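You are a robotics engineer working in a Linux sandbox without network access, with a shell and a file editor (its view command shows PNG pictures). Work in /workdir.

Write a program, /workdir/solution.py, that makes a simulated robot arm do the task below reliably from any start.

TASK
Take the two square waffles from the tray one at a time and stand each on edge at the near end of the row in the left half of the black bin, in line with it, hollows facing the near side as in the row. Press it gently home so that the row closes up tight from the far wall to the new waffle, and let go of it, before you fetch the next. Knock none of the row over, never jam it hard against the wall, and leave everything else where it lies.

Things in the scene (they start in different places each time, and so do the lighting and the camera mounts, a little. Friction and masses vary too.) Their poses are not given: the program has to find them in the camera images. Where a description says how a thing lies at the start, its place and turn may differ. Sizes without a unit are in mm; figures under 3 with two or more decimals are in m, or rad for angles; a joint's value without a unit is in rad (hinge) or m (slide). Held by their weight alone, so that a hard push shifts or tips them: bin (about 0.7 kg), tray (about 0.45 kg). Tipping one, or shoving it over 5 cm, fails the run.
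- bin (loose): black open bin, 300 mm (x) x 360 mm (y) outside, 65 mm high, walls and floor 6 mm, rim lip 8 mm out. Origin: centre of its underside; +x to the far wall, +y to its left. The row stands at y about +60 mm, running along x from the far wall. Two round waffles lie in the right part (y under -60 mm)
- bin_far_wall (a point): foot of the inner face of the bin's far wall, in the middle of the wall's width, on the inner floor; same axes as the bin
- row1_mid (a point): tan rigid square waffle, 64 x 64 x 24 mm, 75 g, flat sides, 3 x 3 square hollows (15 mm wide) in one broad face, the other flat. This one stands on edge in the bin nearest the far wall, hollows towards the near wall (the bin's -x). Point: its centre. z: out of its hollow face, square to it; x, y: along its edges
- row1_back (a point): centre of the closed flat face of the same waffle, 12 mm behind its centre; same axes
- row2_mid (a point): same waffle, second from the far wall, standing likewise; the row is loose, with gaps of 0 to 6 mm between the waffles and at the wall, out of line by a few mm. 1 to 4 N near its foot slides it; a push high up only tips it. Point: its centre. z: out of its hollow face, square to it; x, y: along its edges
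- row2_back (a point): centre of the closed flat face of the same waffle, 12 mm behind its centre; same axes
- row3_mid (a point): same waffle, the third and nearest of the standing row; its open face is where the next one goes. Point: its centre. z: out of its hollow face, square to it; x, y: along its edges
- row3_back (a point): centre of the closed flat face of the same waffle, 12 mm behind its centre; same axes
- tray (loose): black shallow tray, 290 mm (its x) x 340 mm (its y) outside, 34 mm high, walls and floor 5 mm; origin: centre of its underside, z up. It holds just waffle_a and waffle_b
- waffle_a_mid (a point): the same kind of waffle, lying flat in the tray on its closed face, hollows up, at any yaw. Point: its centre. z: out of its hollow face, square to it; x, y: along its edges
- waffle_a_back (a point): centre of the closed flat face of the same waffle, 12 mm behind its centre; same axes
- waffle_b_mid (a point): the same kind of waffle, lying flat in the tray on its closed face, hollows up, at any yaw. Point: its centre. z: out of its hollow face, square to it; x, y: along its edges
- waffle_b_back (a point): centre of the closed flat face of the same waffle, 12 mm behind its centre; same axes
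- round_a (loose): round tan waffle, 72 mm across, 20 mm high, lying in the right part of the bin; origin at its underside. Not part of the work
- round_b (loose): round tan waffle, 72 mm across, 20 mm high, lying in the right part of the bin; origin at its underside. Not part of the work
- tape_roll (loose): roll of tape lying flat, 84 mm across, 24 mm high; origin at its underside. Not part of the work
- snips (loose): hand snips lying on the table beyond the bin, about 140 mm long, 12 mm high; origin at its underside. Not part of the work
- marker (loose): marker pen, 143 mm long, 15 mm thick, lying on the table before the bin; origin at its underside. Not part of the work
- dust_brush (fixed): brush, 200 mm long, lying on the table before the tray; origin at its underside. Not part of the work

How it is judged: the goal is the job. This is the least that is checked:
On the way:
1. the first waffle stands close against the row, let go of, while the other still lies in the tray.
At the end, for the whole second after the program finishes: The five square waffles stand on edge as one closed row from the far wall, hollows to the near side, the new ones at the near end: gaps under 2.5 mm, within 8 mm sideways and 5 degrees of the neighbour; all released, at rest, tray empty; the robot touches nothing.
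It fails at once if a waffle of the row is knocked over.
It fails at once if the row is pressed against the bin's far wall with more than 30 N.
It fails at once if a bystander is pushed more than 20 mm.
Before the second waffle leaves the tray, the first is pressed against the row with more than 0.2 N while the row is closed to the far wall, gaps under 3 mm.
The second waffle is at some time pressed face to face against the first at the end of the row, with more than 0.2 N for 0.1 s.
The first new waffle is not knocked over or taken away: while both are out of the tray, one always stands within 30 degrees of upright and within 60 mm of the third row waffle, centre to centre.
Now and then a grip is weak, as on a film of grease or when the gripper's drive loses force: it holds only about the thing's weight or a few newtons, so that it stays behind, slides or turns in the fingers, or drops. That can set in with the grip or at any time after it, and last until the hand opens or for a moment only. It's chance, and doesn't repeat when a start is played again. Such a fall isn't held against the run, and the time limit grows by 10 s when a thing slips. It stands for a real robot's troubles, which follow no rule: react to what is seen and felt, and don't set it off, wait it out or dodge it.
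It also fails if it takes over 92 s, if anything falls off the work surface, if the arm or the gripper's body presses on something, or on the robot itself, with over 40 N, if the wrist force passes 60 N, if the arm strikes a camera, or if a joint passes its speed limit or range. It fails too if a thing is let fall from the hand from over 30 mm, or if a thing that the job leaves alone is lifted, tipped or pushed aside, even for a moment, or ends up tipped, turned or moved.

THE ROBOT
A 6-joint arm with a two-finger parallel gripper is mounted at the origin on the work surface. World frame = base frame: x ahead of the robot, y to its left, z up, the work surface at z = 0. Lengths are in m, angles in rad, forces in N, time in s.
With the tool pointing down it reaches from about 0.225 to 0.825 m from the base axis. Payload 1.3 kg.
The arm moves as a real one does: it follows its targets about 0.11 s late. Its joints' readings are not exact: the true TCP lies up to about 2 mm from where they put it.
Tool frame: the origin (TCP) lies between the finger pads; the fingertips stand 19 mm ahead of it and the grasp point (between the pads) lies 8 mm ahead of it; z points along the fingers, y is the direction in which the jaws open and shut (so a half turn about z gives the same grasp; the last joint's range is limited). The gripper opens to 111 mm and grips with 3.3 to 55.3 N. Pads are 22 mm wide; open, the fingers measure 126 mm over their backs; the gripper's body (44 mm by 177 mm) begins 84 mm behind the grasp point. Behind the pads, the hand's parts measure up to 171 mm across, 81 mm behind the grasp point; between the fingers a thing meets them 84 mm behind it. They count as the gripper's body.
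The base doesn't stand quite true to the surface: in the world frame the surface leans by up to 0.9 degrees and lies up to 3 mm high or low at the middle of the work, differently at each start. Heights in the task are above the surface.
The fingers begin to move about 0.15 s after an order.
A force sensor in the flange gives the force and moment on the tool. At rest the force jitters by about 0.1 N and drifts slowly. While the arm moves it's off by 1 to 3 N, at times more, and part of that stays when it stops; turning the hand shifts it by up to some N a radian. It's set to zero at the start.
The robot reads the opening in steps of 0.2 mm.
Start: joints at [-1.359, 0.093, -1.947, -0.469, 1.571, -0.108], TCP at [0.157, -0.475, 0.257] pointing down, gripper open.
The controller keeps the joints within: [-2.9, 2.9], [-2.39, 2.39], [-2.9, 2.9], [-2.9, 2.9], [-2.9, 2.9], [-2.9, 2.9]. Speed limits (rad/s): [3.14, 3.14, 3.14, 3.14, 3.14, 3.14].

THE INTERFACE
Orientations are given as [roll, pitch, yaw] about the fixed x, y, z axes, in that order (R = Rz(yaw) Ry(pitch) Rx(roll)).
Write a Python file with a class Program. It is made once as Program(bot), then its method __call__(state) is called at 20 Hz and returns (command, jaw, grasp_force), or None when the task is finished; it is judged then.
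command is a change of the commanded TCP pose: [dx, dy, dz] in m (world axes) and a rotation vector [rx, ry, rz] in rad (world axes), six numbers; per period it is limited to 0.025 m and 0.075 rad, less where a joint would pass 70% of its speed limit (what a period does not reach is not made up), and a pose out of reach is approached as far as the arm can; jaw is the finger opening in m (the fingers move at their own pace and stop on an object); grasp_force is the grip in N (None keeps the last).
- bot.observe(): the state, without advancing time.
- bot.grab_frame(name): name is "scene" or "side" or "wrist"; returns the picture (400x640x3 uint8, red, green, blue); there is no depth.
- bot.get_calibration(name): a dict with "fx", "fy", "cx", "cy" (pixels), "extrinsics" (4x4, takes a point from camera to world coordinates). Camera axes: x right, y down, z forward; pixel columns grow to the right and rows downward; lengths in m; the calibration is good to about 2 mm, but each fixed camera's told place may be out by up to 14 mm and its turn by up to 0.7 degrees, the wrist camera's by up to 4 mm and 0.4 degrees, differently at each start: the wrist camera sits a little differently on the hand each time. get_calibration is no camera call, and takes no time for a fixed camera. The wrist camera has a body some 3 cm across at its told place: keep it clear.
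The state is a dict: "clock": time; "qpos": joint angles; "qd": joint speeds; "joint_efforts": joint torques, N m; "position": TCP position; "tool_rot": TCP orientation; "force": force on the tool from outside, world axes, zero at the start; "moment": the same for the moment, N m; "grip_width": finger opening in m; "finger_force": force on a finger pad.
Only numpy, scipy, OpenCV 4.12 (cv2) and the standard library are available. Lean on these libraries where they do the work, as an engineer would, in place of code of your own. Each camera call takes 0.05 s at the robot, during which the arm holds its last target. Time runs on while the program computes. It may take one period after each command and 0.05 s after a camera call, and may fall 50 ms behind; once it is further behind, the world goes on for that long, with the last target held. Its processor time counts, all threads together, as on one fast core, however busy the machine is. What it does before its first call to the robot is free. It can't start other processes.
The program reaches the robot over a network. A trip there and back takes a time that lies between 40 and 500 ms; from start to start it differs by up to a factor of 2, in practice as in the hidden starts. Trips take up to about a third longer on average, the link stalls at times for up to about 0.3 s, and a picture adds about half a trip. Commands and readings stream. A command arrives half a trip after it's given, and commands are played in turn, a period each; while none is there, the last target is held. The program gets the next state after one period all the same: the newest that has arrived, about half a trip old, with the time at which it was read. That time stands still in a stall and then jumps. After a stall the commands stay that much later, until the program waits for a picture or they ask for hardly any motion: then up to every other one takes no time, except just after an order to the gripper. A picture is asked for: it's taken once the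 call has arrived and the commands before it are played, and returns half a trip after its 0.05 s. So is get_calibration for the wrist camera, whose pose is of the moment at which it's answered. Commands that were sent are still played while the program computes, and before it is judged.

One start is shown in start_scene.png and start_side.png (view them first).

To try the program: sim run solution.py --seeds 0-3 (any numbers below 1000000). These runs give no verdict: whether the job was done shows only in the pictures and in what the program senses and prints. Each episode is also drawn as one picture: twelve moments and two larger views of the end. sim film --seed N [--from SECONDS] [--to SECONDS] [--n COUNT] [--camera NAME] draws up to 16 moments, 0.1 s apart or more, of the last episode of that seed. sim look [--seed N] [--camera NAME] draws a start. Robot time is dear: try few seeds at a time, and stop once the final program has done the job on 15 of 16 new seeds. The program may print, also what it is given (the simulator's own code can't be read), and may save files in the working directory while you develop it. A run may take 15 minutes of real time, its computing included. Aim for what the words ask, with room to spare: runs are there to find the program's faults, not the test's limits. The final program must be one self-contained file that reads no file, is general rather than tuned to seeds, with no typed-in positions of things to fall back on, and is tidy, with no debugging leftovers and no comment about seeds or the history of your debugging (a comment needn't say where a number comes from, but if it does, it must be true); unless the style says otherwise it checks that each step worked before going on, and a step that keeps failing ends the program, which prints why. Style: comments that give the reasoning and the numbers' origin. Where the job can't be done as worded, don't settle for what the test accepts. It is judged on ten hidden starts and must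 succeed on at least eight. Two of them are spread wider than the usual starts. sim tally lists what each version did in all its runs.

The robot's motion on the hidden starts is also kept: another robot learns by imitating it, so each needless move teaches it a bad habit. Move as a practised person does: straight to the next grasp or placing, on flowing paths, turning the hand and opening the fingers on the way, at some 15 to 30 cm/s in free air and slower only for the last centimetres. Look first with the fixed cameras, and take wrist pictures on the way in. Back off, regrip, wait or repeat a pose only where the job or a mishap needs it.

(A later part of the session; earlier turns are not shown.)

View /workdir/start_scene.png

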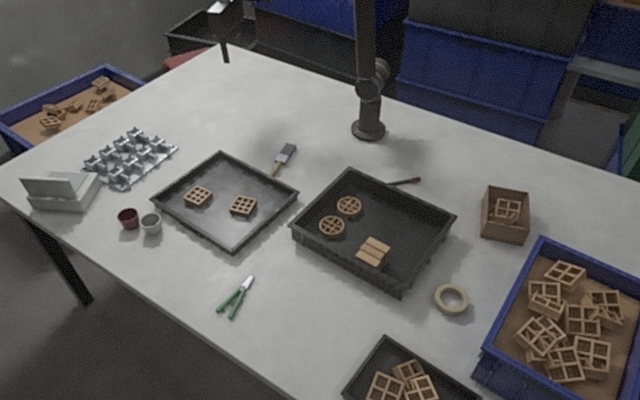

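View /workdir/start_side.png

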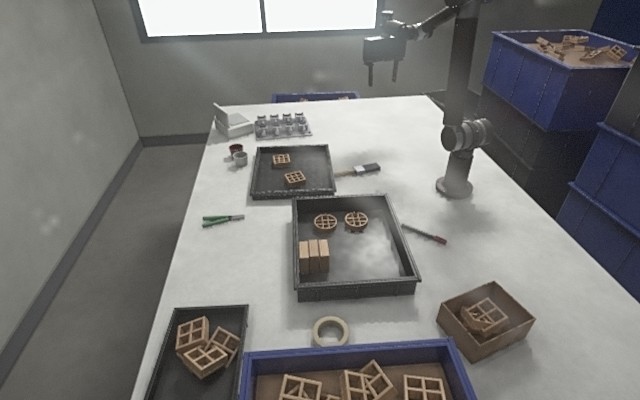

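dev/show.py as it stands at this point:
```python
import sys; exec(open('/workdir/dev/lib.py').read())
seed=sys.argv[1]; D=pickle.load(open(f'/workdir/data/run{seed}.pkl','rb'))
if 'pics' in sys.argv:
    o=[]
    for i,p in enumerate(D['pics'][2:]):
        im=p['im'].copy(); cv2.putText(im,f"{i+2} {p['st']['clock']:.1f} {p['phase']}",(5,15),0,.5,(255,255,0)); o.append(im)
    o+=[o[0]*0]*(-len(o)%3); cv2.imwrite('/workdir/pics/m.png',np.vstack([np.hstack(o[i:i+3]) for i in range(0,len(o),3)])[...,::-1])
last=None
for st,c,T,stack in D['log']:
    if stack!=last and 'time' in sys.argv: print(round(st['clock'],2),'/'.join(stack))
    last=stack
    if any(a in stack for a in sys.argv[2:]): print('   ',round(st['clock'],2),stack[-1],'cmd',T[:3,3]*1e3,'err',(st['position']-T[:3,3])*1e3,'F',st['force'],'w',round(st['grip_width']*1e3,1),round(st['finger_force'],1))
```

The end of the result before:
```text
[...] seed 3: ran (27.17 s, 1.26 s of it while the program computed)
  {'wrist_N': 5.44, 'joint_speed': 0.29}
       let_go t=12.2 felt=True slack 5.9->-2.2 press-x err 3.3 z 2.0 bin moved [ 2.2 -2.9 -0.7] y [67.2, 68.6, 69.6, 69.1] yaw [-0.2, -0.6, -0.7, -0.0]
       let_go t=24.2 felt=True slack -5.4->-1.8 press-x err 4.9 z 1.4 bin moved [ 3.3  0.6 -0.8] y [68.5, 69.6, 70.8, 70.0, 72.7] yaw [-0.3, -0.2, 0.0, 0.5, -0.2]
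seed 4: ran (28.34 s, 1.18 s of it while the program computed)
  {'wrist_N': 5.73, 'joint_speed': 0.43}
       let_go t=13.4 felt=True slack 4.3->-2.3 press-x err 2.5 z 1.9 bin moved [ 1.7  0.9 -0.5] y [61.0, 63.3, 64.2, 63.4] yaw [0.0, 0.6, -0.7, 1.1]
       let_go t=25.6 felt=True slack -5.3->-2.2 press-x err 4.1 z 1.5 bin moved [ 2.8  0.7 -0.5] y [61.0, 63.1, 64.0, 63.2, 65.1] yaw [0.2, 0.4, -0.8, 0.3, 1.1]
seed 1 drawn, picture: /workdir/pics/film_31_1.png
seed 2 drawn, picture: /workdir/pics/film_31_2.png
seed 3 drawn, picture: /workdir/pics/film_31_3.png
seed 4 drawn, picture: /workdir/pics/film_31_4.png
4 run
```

```bash
cd /workdir; cat > dev/a12.py <<'E'
import sys; exec(open('/workdir/dev/lib.py').read())
def load(D,i):
    p=D['pics'][i]; w=World.__new__(World); w.__dict__=pickle.loads(p['world']); tool=tool_pose(p['st'])
    v=View(p['im'],D['cal']['wrist'],tool@D['camera']); hide_hand(v,tool,p['st']['grip_width']); return p,w,v,tool
if __name__=='__main__':
  o=[]
  for seed,i in [(1,3),(1,4),(3,6),(3,7),(2,6),(2,7)]:
    D=pickle.load(open(f'/workdir/data/run{seed}.pkl','rb')); p,w,v,tool=load(D,i)
    held=[] if p['held'] is None else [measure_held(v,tool,tool@p['held'],w.row_poses())]
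    w.measure_row(v,held); print(seed,i,w.slack()*1e3,[round((FAR_WALL-T[0,3])*1e3-12-24*k,1) for k,T in enumerate(w.row)], w.bin[:3,3]*1e3)
    im=draw(up(p['im']),v,[(T,HALF) for T in w.row_poses()+held]+[(shifted(w.bin,UP*.065),np.array([.158,.188,0])),(shifted(w.bin,UP*.065),np.array([.144,.174,0]))])
    o.append(im[100:950,580:1220])
  cv2.imwrite('/workdir/pics/m.png',np.vstack([np.hstack(o[:3]),np.hstack(o[3:])])[...,::-1])
E
python3 dev/a12.py; python3 dev/show.py 1 press | sed -n 1,75p
```

View /workdir/pics/m.png

```text
1 3 6.1897925821654685 [np.float64(0.5), np.float64(4.8), np.float64(6.2)] [537.78 236.67  -1.43]
1 4 -1.9793952430607469 [np.float64(-1.8), np.float64(0.6), np.float64(2.4), np.float64(-2.0)] [543.92 238.86  -2.27]
3 6 -5.410017165880146 [np.float64(-2.5), np.float64(2.5), np.float64(0.9), np.float64(-5.4)] [544.85 204.35   2.9 ]
3 7 -1.8405185881426451 [np.float64(-1.9), np.float64(1.8), np.float64(2.1), np.float64(-2.4), np.float64(-1.8)] [548.18 204.84   2.07]
2 6 -5.050464089221177 [np.float64(-2.6), np.float64(3.4), np.float64(-1.0), np.float64(-5.1)] [466.43 126.     3.23]
2 7 -2.2586336639250777 [np.float64(-1.6), np.float64(3.4), np.float64(1.0), np.float64(0.4), np.float64(-2.3)] [469.64 128.47   1.11]
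    8.57 move cmd [522.89 300.1   85.55] err [-1.59  3.03  0.86] F [-2.26  5.51  0.95] w 63.8 35.0
    8.87 move cmd [523.7  300.07  84.34] err [-0.94  0.41  1.37] F [-2.64  5.72  1.37] w 63.8 35.0
    8.92 move cmd [525.87 300.    81.11] err [-3.01  0.34  4.6 ] F [-2.78  5.88  1.14] w 63.8 35.0
    8.97 move cmd [529.83 299.87  75.21] err [-6.86  0.36 10.44] F [-2.58  5.68  1.24] w 63.8 35.0
    9.02 move cmd [534.69 299.71  67.99] err [-11.31   0.57  17.4 ] F [-2.75  5.47  1.16] w 63.8 35.0
    9.07 move cmd [539.36 299.56  61.03] err [-14.84   0.85  23.07] F [-2.79  5.65  1.73] w 63.8 35.0
    9.12 move cmd [543.28 299.43  55.2 ] err [-16.34   0.97  25.65] F [-3.14  5.47  2.35] w 63.8 35.0
    9.17 move cmd [546.78 299.37  50.6 ] err [-16.19   0.76  24.72] F [-2.74  5.58  1.6 ] w 63.8 35.0
    9.22 move cmd [550.3  299.41  47.44] err [-15.48   0.3   20.99] F [-2.07  5.72  1.79] w 63.8 35.0
    9.27 move cmd [553.66 299.54  45.48] err [-14.67  -0.19  16.16] F [-2.29  6.    0.57] w 63.8 35.0
    9.32 move cmd [556.64 299.7   44.34] err [-13.77  -0.69  11.36] F [-2.19  5.74  0.66] w 63.8 35.0
    9.37 move cmd [559.18 299.86  43.7 ] err [-12.72  -0.98   7.18] F [-2.36  4.95  0.76] w 63.8 35.0
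    9.42 move cmd [561.29 300.    43.34] err [-11.32  -1.07   4.48] F [-2.57  5.87  0.3 ] w 63.8 35.0
    9.47 move cmd [563.05 300.13  43.15] err [-9.6  -1.02  3.42] F [-2.47  5.84  0.79] w 63.8 35.0
    9.52 move cmd [564.56 300.25  43.04] err [-7.99 -0.87  2.6 ] F [-2.48  5.78  1.34] w 63.8 35.0
    9.57 move cmd [565.66 300.34  43.01] err [-6.56 -0.74  1.63] F [-2.19  5.74  1.27] w 63.8 35.0
    9.62 move cmd [566.76 300.42  42.99] err [-5.53 -0.6   1.15] F [-2.59  5.76  1.38] w 63.8 35.0
    9.67 press cmd [567.66 300.5   42.99] err [-4.58 -0.46  0.94] F [-2.02  5.5   1.1 ] w 63.8 35.0
    9.72 press cmd [568.55 300.57  42.99] err [-4.04 -0.37  0.71] F [-2.22  5.62  1.28] w 63.8 35.0
    9.77 press cmd [569.45 300.65  42.99] err [-3.74 -0.27  0.59] F [-2.46  5.61  1.57] w 63.8 35.0
    9.82 press cmd [570.35 300.72  42.99] err [-3.58 -0.19  0.51] F [-2.43  5.54  1.41] w 63.8 35.0
    9.87 press cmd [571.24 300.79  42.99] err [-3.55 -0.15  0.42] F [-2.47  5.37  1.04] w 63.8 35.0
    9.92 press cmd [572.14 300.87  42.99] err [-3.54 -0.15  0.32] F [-2.87  5.53  0.88] w 63.8 35.0
    9.97 press cmd [573.04 300.94  42.99] err [-3.55 -0.11  0.28] F [-2.78  5.43  0.58] w 63.8 35.0
    10.02 press cmd [573.92 301.01  42.99] err [-3.55 -0.11  0.21] F [-2.56  5.77  0.73] w 63.8 35.0
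    10.07 press cmd [574.67 301.07  42.99] err [-3.45 -0.07  0.16] F [-2.63  5.67  1.13] w 63.8 35.0
    10.12 press cmd [575.3  301.13  42.99] err [-3.25  0.    0.16] F [-2.86  5.33  1.39] w 63.8 35.0
    10.17 press cmd [575.84 301.17  42.99] err [-2.93  0.04  0.1 ] F [-2.83  5.6   1.87] w 63.8 35.0
    10.22 press cmd [576.3  301.21  42.99] err [-2.51  0.06  0.09] F [-2.41  5.25  1.29] w 63.8 35.0
    10.27 press cmd [576.69 301.24  42.99] err [-2.18  0.1   0.07] F [-2.84  5.28  1.49] w 63.8 35.0
    10.32 press cmd [577.02 301.27  42.99] err [-1.94  0.17  0.07] F [-3.23  5.19  1.61] w 63.8 35.0
    10.37 press cmd [577.32 301.29  42.99] err [-1.71  0.21  0.06] F [-3.45  5.32  1.66] w 63.8 35.0
    10.42 press cmd [577.62 301.32  42.99] err [-1.51  0.23  0.05] F [-3.41  5.58  1.55] w 63.8 35.0
    10.47 press cmd [577.92 301.34  42.99] err [-1.38  0.23  0.04] F [-3.35  5.49  1.69] w 63.8 35.0
    10.52 press cmd [578.22 301.37  42.99] err [-1.3   0.21  0.05] F [-3.27  5.41  1.83] w 63.8 35.0
    10.57 press cmd [578.52 301.39  42.99] err [-1.27  0.22  0.04] F [-3.47  5.72  1.46] w 63.8 35.0
    10.62 press cmd [578.82 301.42  42.99] err [-1.24  0.2   0.02] F [-3.1   5.79  1.53] w 63.8 35.0
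    10.67 press cmd [579.12 301.44  42.99] err [-1.22  0.18  0.04] F [-3.67  5.64  1.82] w 63.8 35.0
    10.72 press cmd [579.42 301.47  42.99] err [-1.26  0.19  0.  ] F [-3.9   5.44  1.79] w 63.8 35.0
    10.77 press cmd [579.72 301.49  42.99] err [-1.25  0.22  0.05] F [-3.72  5.44  1.66] w 63.8 35.0
    10.82 press cmd [580.01 301.52  42.99] err [-1.29  0.21  0.02] F [-4.04  5.66  1.9 ] w 63.8 35.0
    10.87 press cmd [580.31 301.54  42.99] err [-1.3   0.23  0.03] F [-4.19  5.6   1.91] w 63.8 35.0
    10.92 press cmd [580.61 301.56  42.99] err [-1.27  0.2   0.03] F [-3.81  5.65  1.89] w 63.8 35.0
    10.97 press cmd [580.91 301.59  42.99] err [-1.23  0.19  0.02] F [-3.95  5.65  2.06] w 63.8 35.0
    11.02 press cmd [581.21 301.61  42.99] err [-1.23  0.18  0.01] F [-3.94  5.63  1.95] w 63.8 35.0
    11.07 press cmd [581.51 301.64  42.99] err [-1.26  0.16  0.  ] F [-4.    5.7   2.02] w 63.8 35.0
    11.12 press cmd [581.81 301.66  42.99] err [-1.36  0.16 -0.03] F [-3.9   5.61  1.99] w 63.8 35.0
    11.17 press cmd [582.11 301.69  42.99] err [-1.54  0.1  -0.2 ] F [-3.75  5.37  1.92] w 63.8 35.0
    11.22 press cmd [582.41 301.71  42.99] err [-1.74  0.07 -0.37] F [-3.93  5.62  2.22] w 63.8 35.0
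    11.27 press cmd [582.71 301.74  42.99] err [-1.98  0.06 -0.56] F [-3.98  5.41  1.79] w 63.8 35.0
    11.32 press cmd [583.   301.76  42.99] err [-2.07  0.07 -0.63] F [-4.23  5.68  2.13] w 63.8 35.0
    11.37 press cmd [583.3  301.79  42.99] err [-1.93  0.08 -0.64] F [-4.25  5.46  1.97] w 63.8 35.0
    11.42 press cmd [583.6  301.81  42.99] err [-1.83  0.12 -0.63] F [-4.5   5.41  1.6 ] w 63.8 35.0
    11.47 press cmd [583.9  301.83  42.99] err [-1.74  0.14 -0.64] F [-4.31  5.29  1.48] w 63.8 35.0
    11.52 press cmd [584.2  301.86  42.99] err [-1.65  0.12 -0.62] F [-4.47  5.16  1.55] w 63.8 35.0
    11.57 press cmd [584.5  301.88  42.99] err [-1.6   0.15 -0.66] F [-4.63  5.34  1.01] w 63.8 35.0
    11.62 press cmd [584.8  301.91  42.99] err [-1.54  0.14 -0.65] F [-4.89  5.47  0.95] w 63.8 35.0
    11.67 press cmd [585.1  301.93  42.99] err [-1.52  0.16 -0.63] F [-4.72  5.15  0.72] w 63.8 35.0
    11.72 press cmd [585.4  301.96  42.99] err [-1.47  0.13 -0.64] F [-4.62  5.14  0.79] w 63.8 35.0
    11.77 press cmd [585.7  301.98  42.99] err [-1.42  0.11 -0.61] F [-4.5   5.49  0.64] w 63.8 35.0
    11.82 press cmd [585.99 302.01  42.99] err [-1.39  0.08 -0.62] F [-4.6   5.4   0.37] w 63.8 35.0
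    21.27 move cmd [511.63 295.92  83.14] err [-1.42  2.48  1.49] F [-2.14  5.86  0.79] w 63.8 35.0
    21.69 move cmd [512.51 295.98  81.98] err [-1.47  1.11  1.32] F [-2.42  5.89  1.18] w 63.8 35.0
    21.74 move cmd [514.84 296.15  78.91] err [-3.62  0.62  4.37] F [-2.63  5.56  0.95] w 63.8 35.0
    21.79 move cmd [519.08 296.45  73.33] err [-7.66  0.11  9.91] F [-2.13  5.95  0.91] w 63.8 35.0
    21.84 move cmd [524.24 296.82  66.54] err [-12.34  -0.31  16.45] F [-2.65  5.78  1.49] w 63.8 35.0
    21.89 move cmd [529.21 297.18  59.99] err [-15.97  -0.65  21.79] F [-3.45  5.07  1.61] w 63.8 35.0
    21.94 move cmd [533.38 297.48  54.5 ] err [-17.5   -0.85  24.2 ] F [-2.72  5.35  1.39] w 63.8 35.0
    21.99 move cmd [537.09 297.75  50.21] err [-17.36  -0.86  23.15] F [-2.83  5.34  1.68] w 63.8 35.0
    22.04 move cmd [540.72 298.02  47.29] err [-16.47  -1.11  19.61] F [-1.99  5.37  1.02] w 63.8 35.0
    22.09 move cmd [544.1  298.28  45.51] err [-15.35  -1.36  15.01] F [-1.78  5.97  0.94] w 63.8 35.0
    22.14 move cmd [547.07 298.52  44.47] err [-14.16  -1.5   10.5 ] F [-1.77  6.14  0.07] w 63.8 35.0
    22.19 move cmd [549.58 298.72  43.88] err [-12.89  -1.46   6.69] F [-2.27  5.89  0.12] w 63.8 35.0
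    22.24 move cmd [551.67 298.89  43.55] err [-11.3   -1.32   4.53] F [-1.72  5.79  0.56] w 63.8 35.0
    22.29 move cmd [553.41 299.03  43.37] err [-9.5  -1.18  3.49] F [-2.1   5.55  1.12] w 63.8 35.0
```

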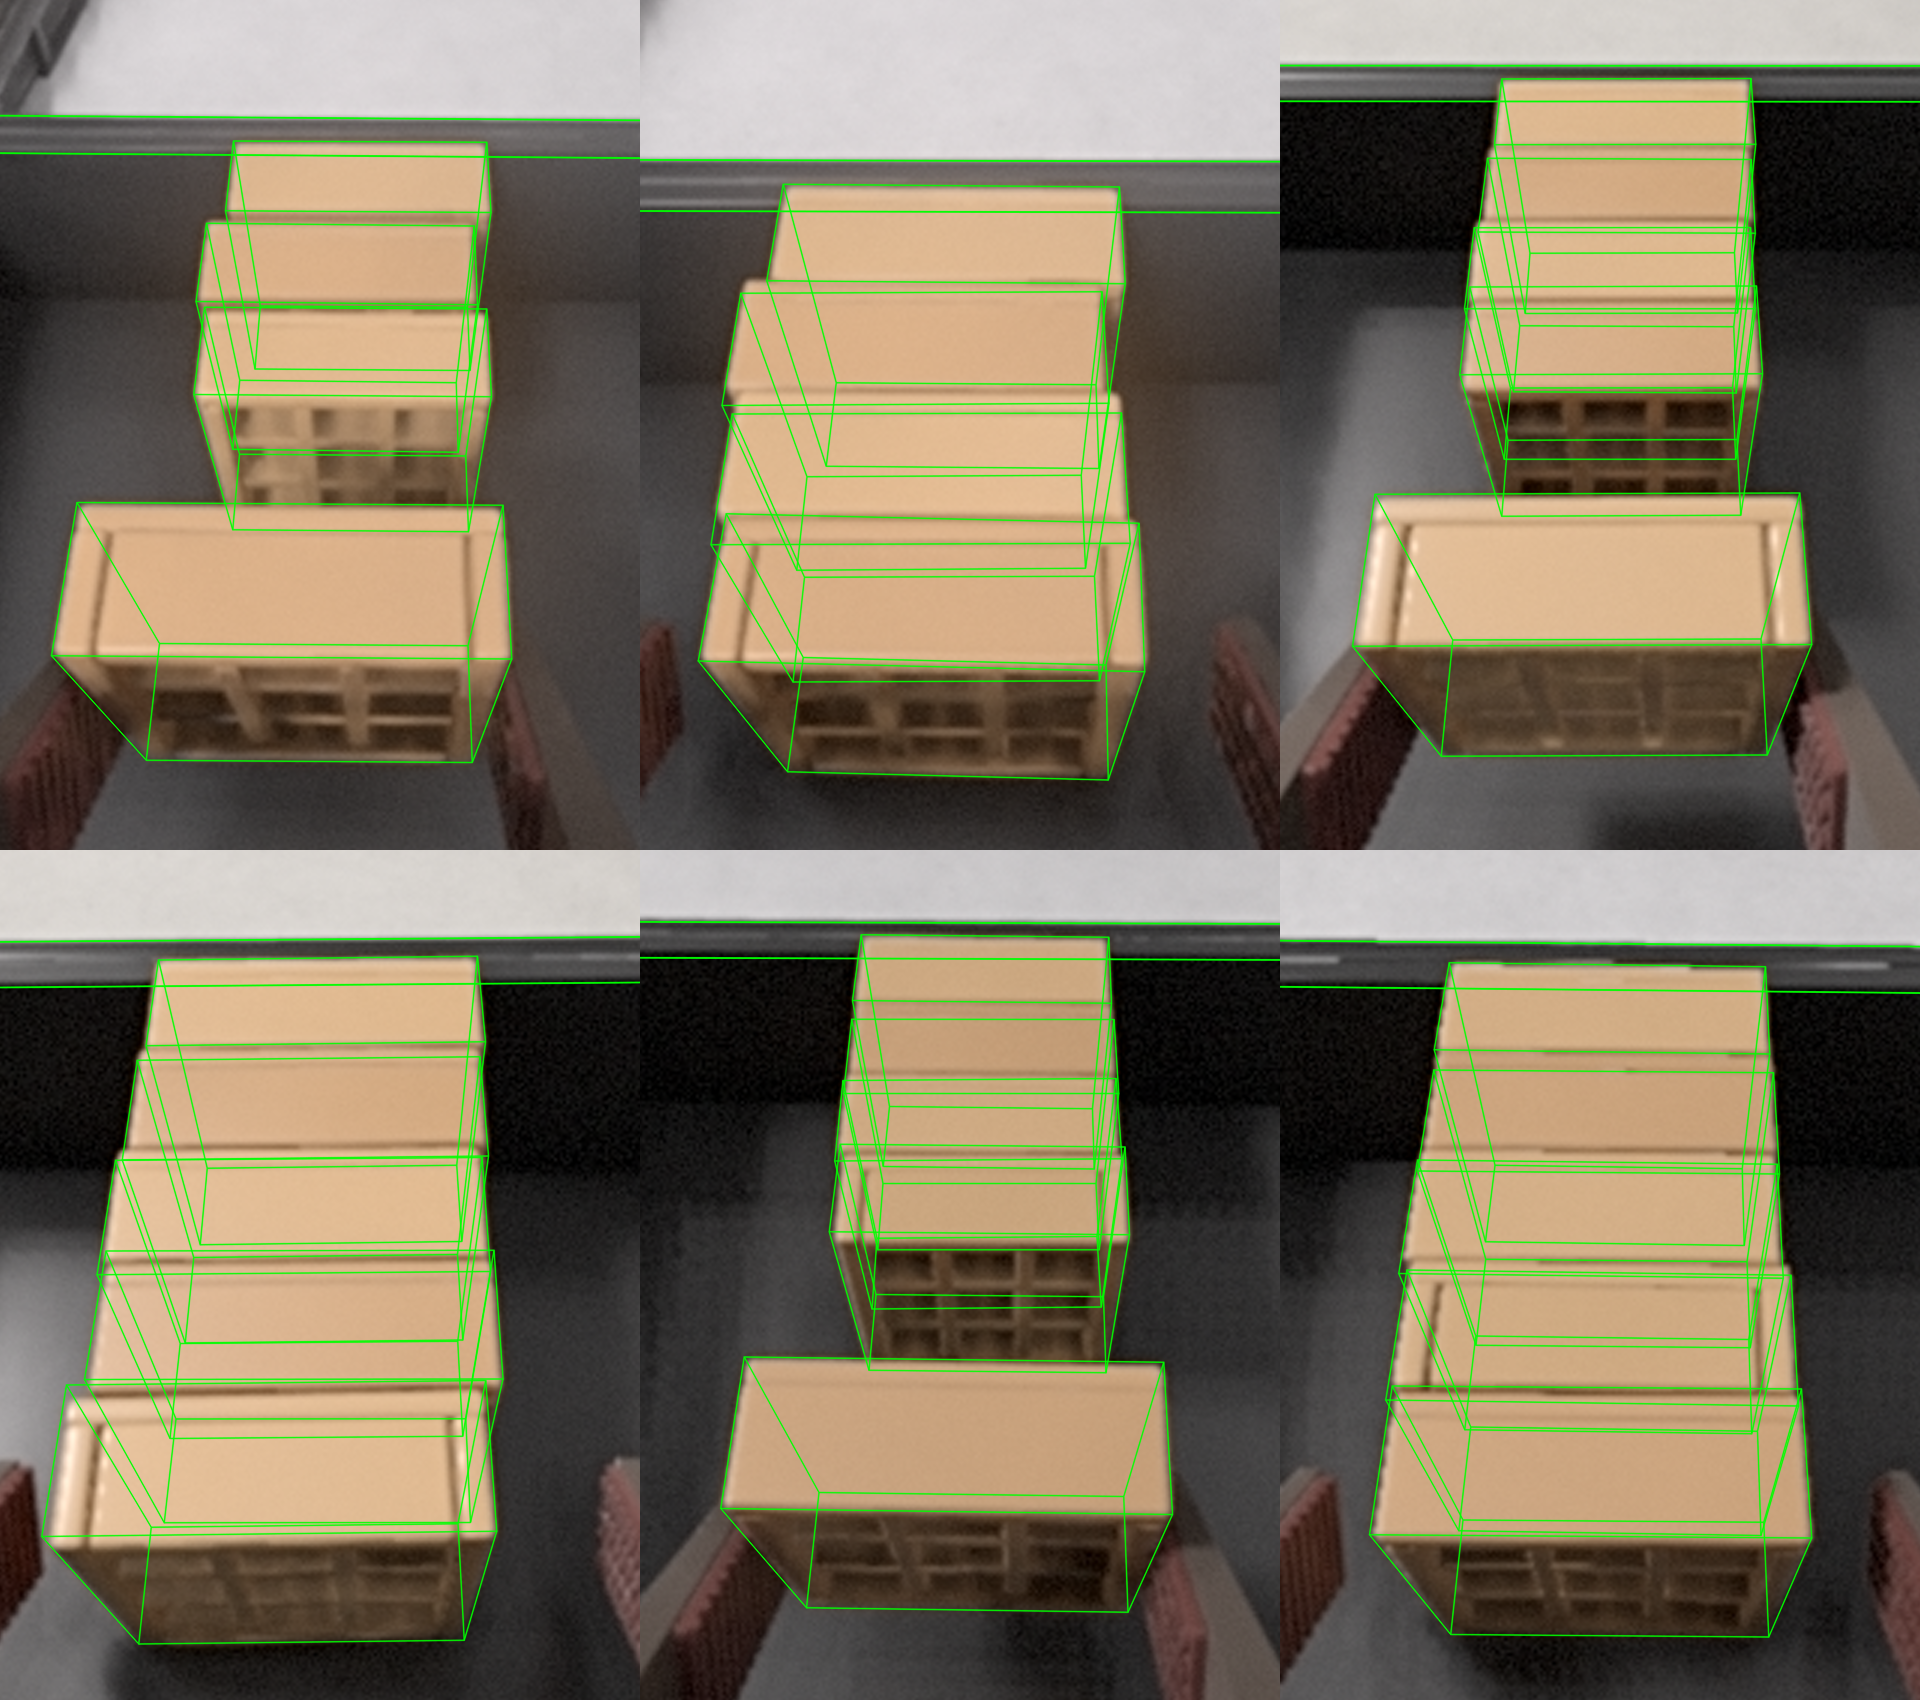

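```bash
cd /workdir; cat > dev/forces.py <<'E'
import sys; exec(open('/workdir/dev/lib.py').read())
tiles=[]
for seed in sys.argv[1:]:
    D=pickle.load(open(f'/workdir/data/run{seed}.pkl','rb')); L=D['log']
    idx=[i for i in range(1,len(L)) if 'press' in L[i][3] and 'press' not in L[i-1][3]]
    for i in idx:
        j=i
        while 'press' in L[j][3]: j+=1
        S=L[i:j+10]; F=np.array([s[0]['force'] for s in S])-np.mean([s[0]['force'] for s in L[i-2:i+1]],0); a=L[j-1][2][:3,3]-L[j-4][2][:3,3]; a/=np.linalg.norm(a)
        x=(np.array([s[0]['position'] for s in S])-L[j-1][2][:3,3])@a*1e3
        im=np.full((260,480,3),255,np.uint8); P=lambda x,f:np.column_stack([440+x*18,200-f*25]).astype(np.int32)
        for f in range(-2,8): cv2.line(im,(0,200-f*25),(480,200-f*25),(0,0,0) if f==0 else (220,220,220))
        for k in range(-20,1,5): cv2.line(im,(440+k*18,0),(440+k*18,260),(200,200,200))
        cv2.polylines(im,[P(x,-F@a)],False,(0,0,255),2); cv2.polylines(im,[P(x,F[:,2])],False,(255,0,0)); cv2.polylines(im,[P(x,F@np.cross(UP,a))],False,(0,160,0))
        cv2.putText(im,f"{seed} t={S[0][0]['clock']:.0f}",(5,20),0,.6,(0,0,0)); tiles.append(im)
tiles+=[tiles[0]*0]*(-len(tiles)%4)
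cv2.imwrite('/workdir/pics/m.png',np.vstack([np.hstack(tiles[i:i+4]) for i in range(0,len(tiles),4)]))
E
python3 dev/forces.py 1 2 3 4
```

View /workdir/pics/m.png

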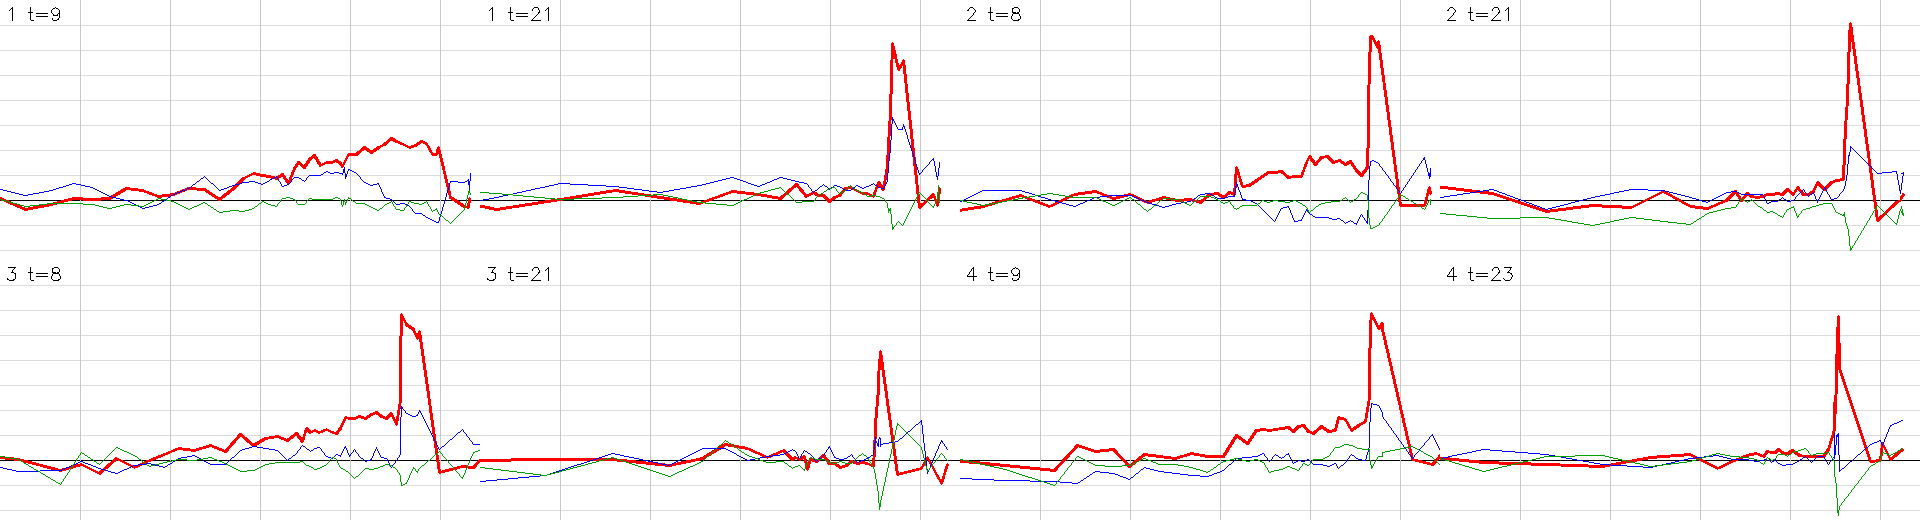

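```bash
cd /workdir; cat > dev/a13.py <<'E'
__name__='x'; exec(open('/workdir/dev/a12.py').read())
for seed in range(5):
    D=pickle.load(open(f'/workdir/data/run{seed}.pkl','rb'))
    for i in (3,4,6,7):
        p,w,v,tool=load(D,i)
        held=[] if p['held'] is None else [measure_held(v,tool,tool@p['held'],w.row_poses())]
        w.measure_row(v,held); 
        if held: e=inv(tool@p['held'])@held[0]; s=f"held err {e[:3,3]*1e3} {Rotation.from_matrix(e[:3,:3]).as_rotvec()/DEG}"
        else: e=inv(tool)@w.row_poses()[-1]; s=f"rel hand {e[:3,3]*1e3}"
        print(seed,i,'wall',(w.bin@[.144,.06,0,1])[:3]*1e3,'yaw %.2f'%(w.bin[1,0]/DEG),'slack %.1f'%(w.slack()*1e3),s,'| tcp',tool[:3,3]*1e3)
E
python3 dev/a13.py; python3 dev/show.py 1 let_go pics | head -14;  python3 dev/show.py 1 look | head -60
```

View /workdir/pics/m.png

```text
0 3 wall [599.27 223.59   5.9 ] yaw -6.24 slack 3.3 held err [-0.04  0.23  0.12] [-0.34 -0.27 -0.08] | tcp [449.39 245.85  87.69]
0 4 wall [602.22 225.57   4.23] yaw -6.33 slack -1.8 rel hand [ 2.32 -0.68 14.56] | tcp [509.25 235.52  51.62]
0 6 wall [599.6 224.    5.4] yaw -6.15 slack -4.1 held err [0.   0.33 0.25] [-0.33  0.39 -0.13] | tcp [431.48 245.97  89.76]
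0 7 wall [602.41 225.32   4.05] yaw -6.50 slack -2.8 rel hand [ 2.87 -0.95 14.49] | tcp [485.54 237.05  50.29]
1 3 wall [676.37 308.28  -1.43] yaw 4.70 slack 6.2 held err [0.99 0.29 0.56] [-0.54  0.07 -0.18] | tcp [522.19 301.53  85.93]
1 4 wall [682.29 310.91  -2.27] yaw 4.88 slack -2.0 rel hand [ 2.73 -0.58 15.69] | tcp [587.72 301.52  44.92]
1 6 wall [680.97 309.65  -1.59] yaw 4.66 slack -3.4 held err [0.72 0.33 0.68] [-0.52  0.1  -0.17] | tcp [510.29 298.46  83.93]
1 7 wall [682.44 310.4   -1.86] yaw 4.69 slack -2.6 rel hand [ 3.37 -0.33 14.62] | tcp [564.86 299.94  44.15]
2 3 wall [615.22 172.45   2.68] yaw -5.26 slack 3.0 held err [0.66 0.34 0.89] [0.13 0.3  0.12] | tcp [456.06 173.58  79.91]
2 4 wall [619.18 174.67   1.05] yaw -5.47 slack -1.9 rel hand [ 0.56 -0.1  13.68] | tcp [527.54 184.44  48.3 ]
2 6 wall [615.39 172.34   3.23] yaw -5.33 slack -5.1 held err [-0.19  0.3   0.08] [-0.57 -0.36 -0.06] | tcp [448.29 192.69  86.27]
2 7 wall [618.7  174.49   1.11] yaw -5.45 slack -2.3 rel hand [ 0.95  0.03 15.22] | tcp [502.23 186.18  49.34]
3 3 wall [691.54 265.05   1.98] yaw -1.75 slack 5.9 held err [1.01 0.4  0.62] [ 0.23  0.25 -0.01] | tcp [535.56 275.41  82.97]
3 4 wall [693.8  261.66   1.31] yaw -1.91 slack -2.2 rel hand [ 1.29 -6.81 11.56] | tcp [603.4  267.02  47.05]
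3 6 wall [690.85 259.3    2.9 ] yaw -2.00 slack -5.4 held err [-0.61  0.34 -0.08] [0.07 0.53 0.01] | tcp [523.29 276.41  87.22]
3 7 wall [694.29 259.51   2.07] yaw -2.10 slack -1.8 rel hand [-0.58 -5.05 13.84] | tcp [579.05 271.45  50.21]
4 3 wall [657.83 197.67   1.85] yaw -4.86 slack 4.3 held err [ 1.12  0.24 -0.25] [-0.45  0.08 -0.03] | tcp [510.48 229.05  91.68]
4 4 wall [659.61 198.52   1.32] yaw -4.83 slack -2.3 rel hand [ 2.71 -5.97 13.39] | tcp [567.09 203.88  47.52]
4 6 wall [657.01 196.94   2.53] yaw -5.16 slack -5.3 held err [0.02 0.2  0.48] [-0.28 -1.52 -0.07] | tcp [488.91 218.23  87.28]
4 7 wall [659.71 197.94   2.02] yaw -4.93 slack -2.2 rel hand [ 1.61 -0.39 14.49] | tcp [543.68 212.61  49.48]
    11.87 wait cmd [585.99 302.01  42.99] err [-1.07  0.11 -0.62] F [-4.75  5.34  0.38] w 63.8 35.0
    11.92 wait cmd [585.99 302.01  42.99] err [-0.75  0.09 -0.63] F [-4.68  5.49  0.21] w 63.8 35.0
    11.97 wait cmd [585.99 302.01  42.99] err [-0.42  0.1  -0.63] F [-4.21  5.14  0.11] w 63.8 35.0
    12.02 wait cmd [585.99 302.01  42.99] err [-0.2   0.09 -0.6 ] F [-4.2   5.26  0.03] w 63.8 35.0
    12.07 wait cmd [585.99 302.01  42.99] err [-0.07  0.08 -0.53] F [-4.46  5.03  0.  ] w 63.8 35.0
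    12.12 wait cmd [585.99 302.01  42.99] err [ 0.61 -0.65  0.68] F [-2.45  4.77  1.64] w 66.5 0.0
    12.17 wait cmd [585.99 302.01  42.99] err [ 1.44 -0.68  1.79] F [-2.15  5.39  1.63] w 72.5 0.0
    12.22 wait cmd [585.99 302.01  42.99] err [ 1.62 -0.48  1.9 ] F [-2.13  6.04  1.72] w 79.8 0.0
    23.59 wait cmd [563.79 299.87  43.22] err [-1.62  0.1  -0.06] F [-6.96  4.38  3.22] w 63.8 35.0
    23.64 wait cmd [563.79 299.87  43.22] err [-1.56  0.13 -0.04] F [-8.2   3.84  3.76] w 63.8 35.0
    23.69 wait cmd [563.79 299.87  43.22] err [-1.21  0.16 -0.05] F [-7.2   4.23  3.29] w 63.8 35.0
    23.74 wait cmd [563.79 299.87  43.22] err [-0.97  0.21 -0.05] F [-7.41  4.07  3.28] w 63.8 35.0
    23.79 wait cmd [563.79 299.87  43.22] err [-0.94  0.24 -0.05] F [-7.57  4.1   3.5 ] w 63.8 35.0
    23.84 wait cmd [563.79 299.87  43.22] err [-0.09  0.63  0.13] F [-1.78  5.84  1.47] w 66.5 0.0
    3.12 wait cmd [ 580.86 -154.29  120.99] err [-6.17  1.2   1.26] F [ 0.34 -1.78 -4.51] w 84.0 0.0
    3.17 wait cmd [ 580.86 -154.29  120.99] err [-2.42  6.15  0.42] F [ 0.97  0.25 -4.92] w 84.0 0.0
    3.23 wait cmd [ 580.86 -154.29  120.99] err [-1.63  4.99 -0.19] F [ 0.27 -1.26 -5.26] w 84.0 0.0
    3.27 wait cmd [ 580.86 -154.29  120.99] err [-1.24  2.79 -0.03] F [-0.05 -1.19 -5.07] w 84.0 0.0
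    3.33 wait cmd [ 580.86 -154.29  120.99] err [-1.12  0.57  0.29] F [-0.7  -1.1  -4.75] w 84.0 0.0
    3.38 wait cmd [ 580.86 -154.29  120.99] err [-1.34 -1.46  0.29] F [-1.13 -2.21 -4.82] w 84.0 0.0
    3.42 wait cmd [ 580.86 -154.29  120.99] err [-0.97 -1.1   0.34] F [-0.32 -1.35 -4.59] w 84.0 0.0
    3.48 wait cmd [ 580.86 -154.29  120.99] err [-0.42  0.35  0.35] F [-0.2  -1.32 -4.63] w 84.0 0.0
    8.18 wait cmd [522.79 300.1   85.69] err [-5.78  6.72  6.18] F [-2.44  5.99  0.8 ] w 63.8 35.0
    8.22 wait cmd [522.79 300.1   85.69] err [-5.38  7.21  3.65] F [-2.76  6.07  0.6 ] w 63.8 35.0
    8.28 wait cmd [522.79 300.1   85.69] err [-4.38  6.44  2.49] F [-2.87  5.59  0.97] w 63.8 35.0
    8.32 wait cmd [522.79 300.1   85.69] err [-3.5   5.64  2.08] F [-2.39  5.54  1.17] w 63.8 35.0
    8.38 wait cmd [522.79 300.1   85.69] err [-3.06  5.34  1.79] F [-2.47  5.32  1.58] w 63.8 35.0
    8.43 wait cmd [522.79 300.1   85.69] err [-2.9   5.32  1.51] F [-2.51  5.43  1.15] w 63.8 35.0
    8.47 wait cmd [522.79 300.1   85.69] err [-2.67  5.04  1.17] F [-2.48  5.99  0.86] w 63.8 35.0
    8.53 wait cmd [522.79 300.1   85.69] err [-2.03  3.92  0.94] F [-2.54  5.7   0.92] w 63.8 35.0
    15.99 wait cmd [ 557.81 -277.33  121.28] err [-8.08 -4.15  0.62] F [-3.36 -4.29 -5.2 ] w 100.0 0.0
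    16.04 wait cmd [ 557.81 -277.33  121.28] err [-6.28 -3.76  0.15] F [-2.44 -2.42 -5.55] w 100.0 0.0
    16.09 wait cmd [ 557.81 -277.33  121.28] err [-4.3  -2.56  0.41] F [-2.46 -2.33 -5.02] w 100.0 0.0
    16.14 wait cmd [ 557.81 -277.33  121.28] err [-3.06 -2.12  0.73] F [-2.29 -2.08 -4.92] w 100.0 0.0
    16.19 wait cmd [ 557.81 -277.33  121.28] err [-2.41 -2.11  0.83] F [-2.29 -2.   -4.7 ] w 100.0 0.0
    16.24 wait cmd [ 557.81 -277.33  121.28] err [-2.15 -2.28  0.75] F [-2.43 -1.64 -4.51] w 100.0 0.0
    21.02 wait cmd [511.53 295.91  83.27] err [-4.08  3.39  6.1 ] F [-1.91  5.52  0.39] w 63.8 35.0
    21.07 wait cmd [511.53 295.91  83.27] err [-3.71  4.27  3.57] F [-2.61  5.07  0.75] w 63.8 35.0
    21.12 wait cmd [511.53 295.91  83.27] err [-3.35  4.65  2.27] F [-2.59  6.24  0.67] w 63.8 35.0
    21.18 wait cmd [511.53 295.91  83.27] err [-2.29  3.4   1.89] F [-1.85  5.35  0.23] w 63.8 35.0
    21.23 wait cmd [511.53 295.91  83.27] err [-1.62  2.8   1.65] F [-2.23  5.36  0.39] w 63.8 35.0
```

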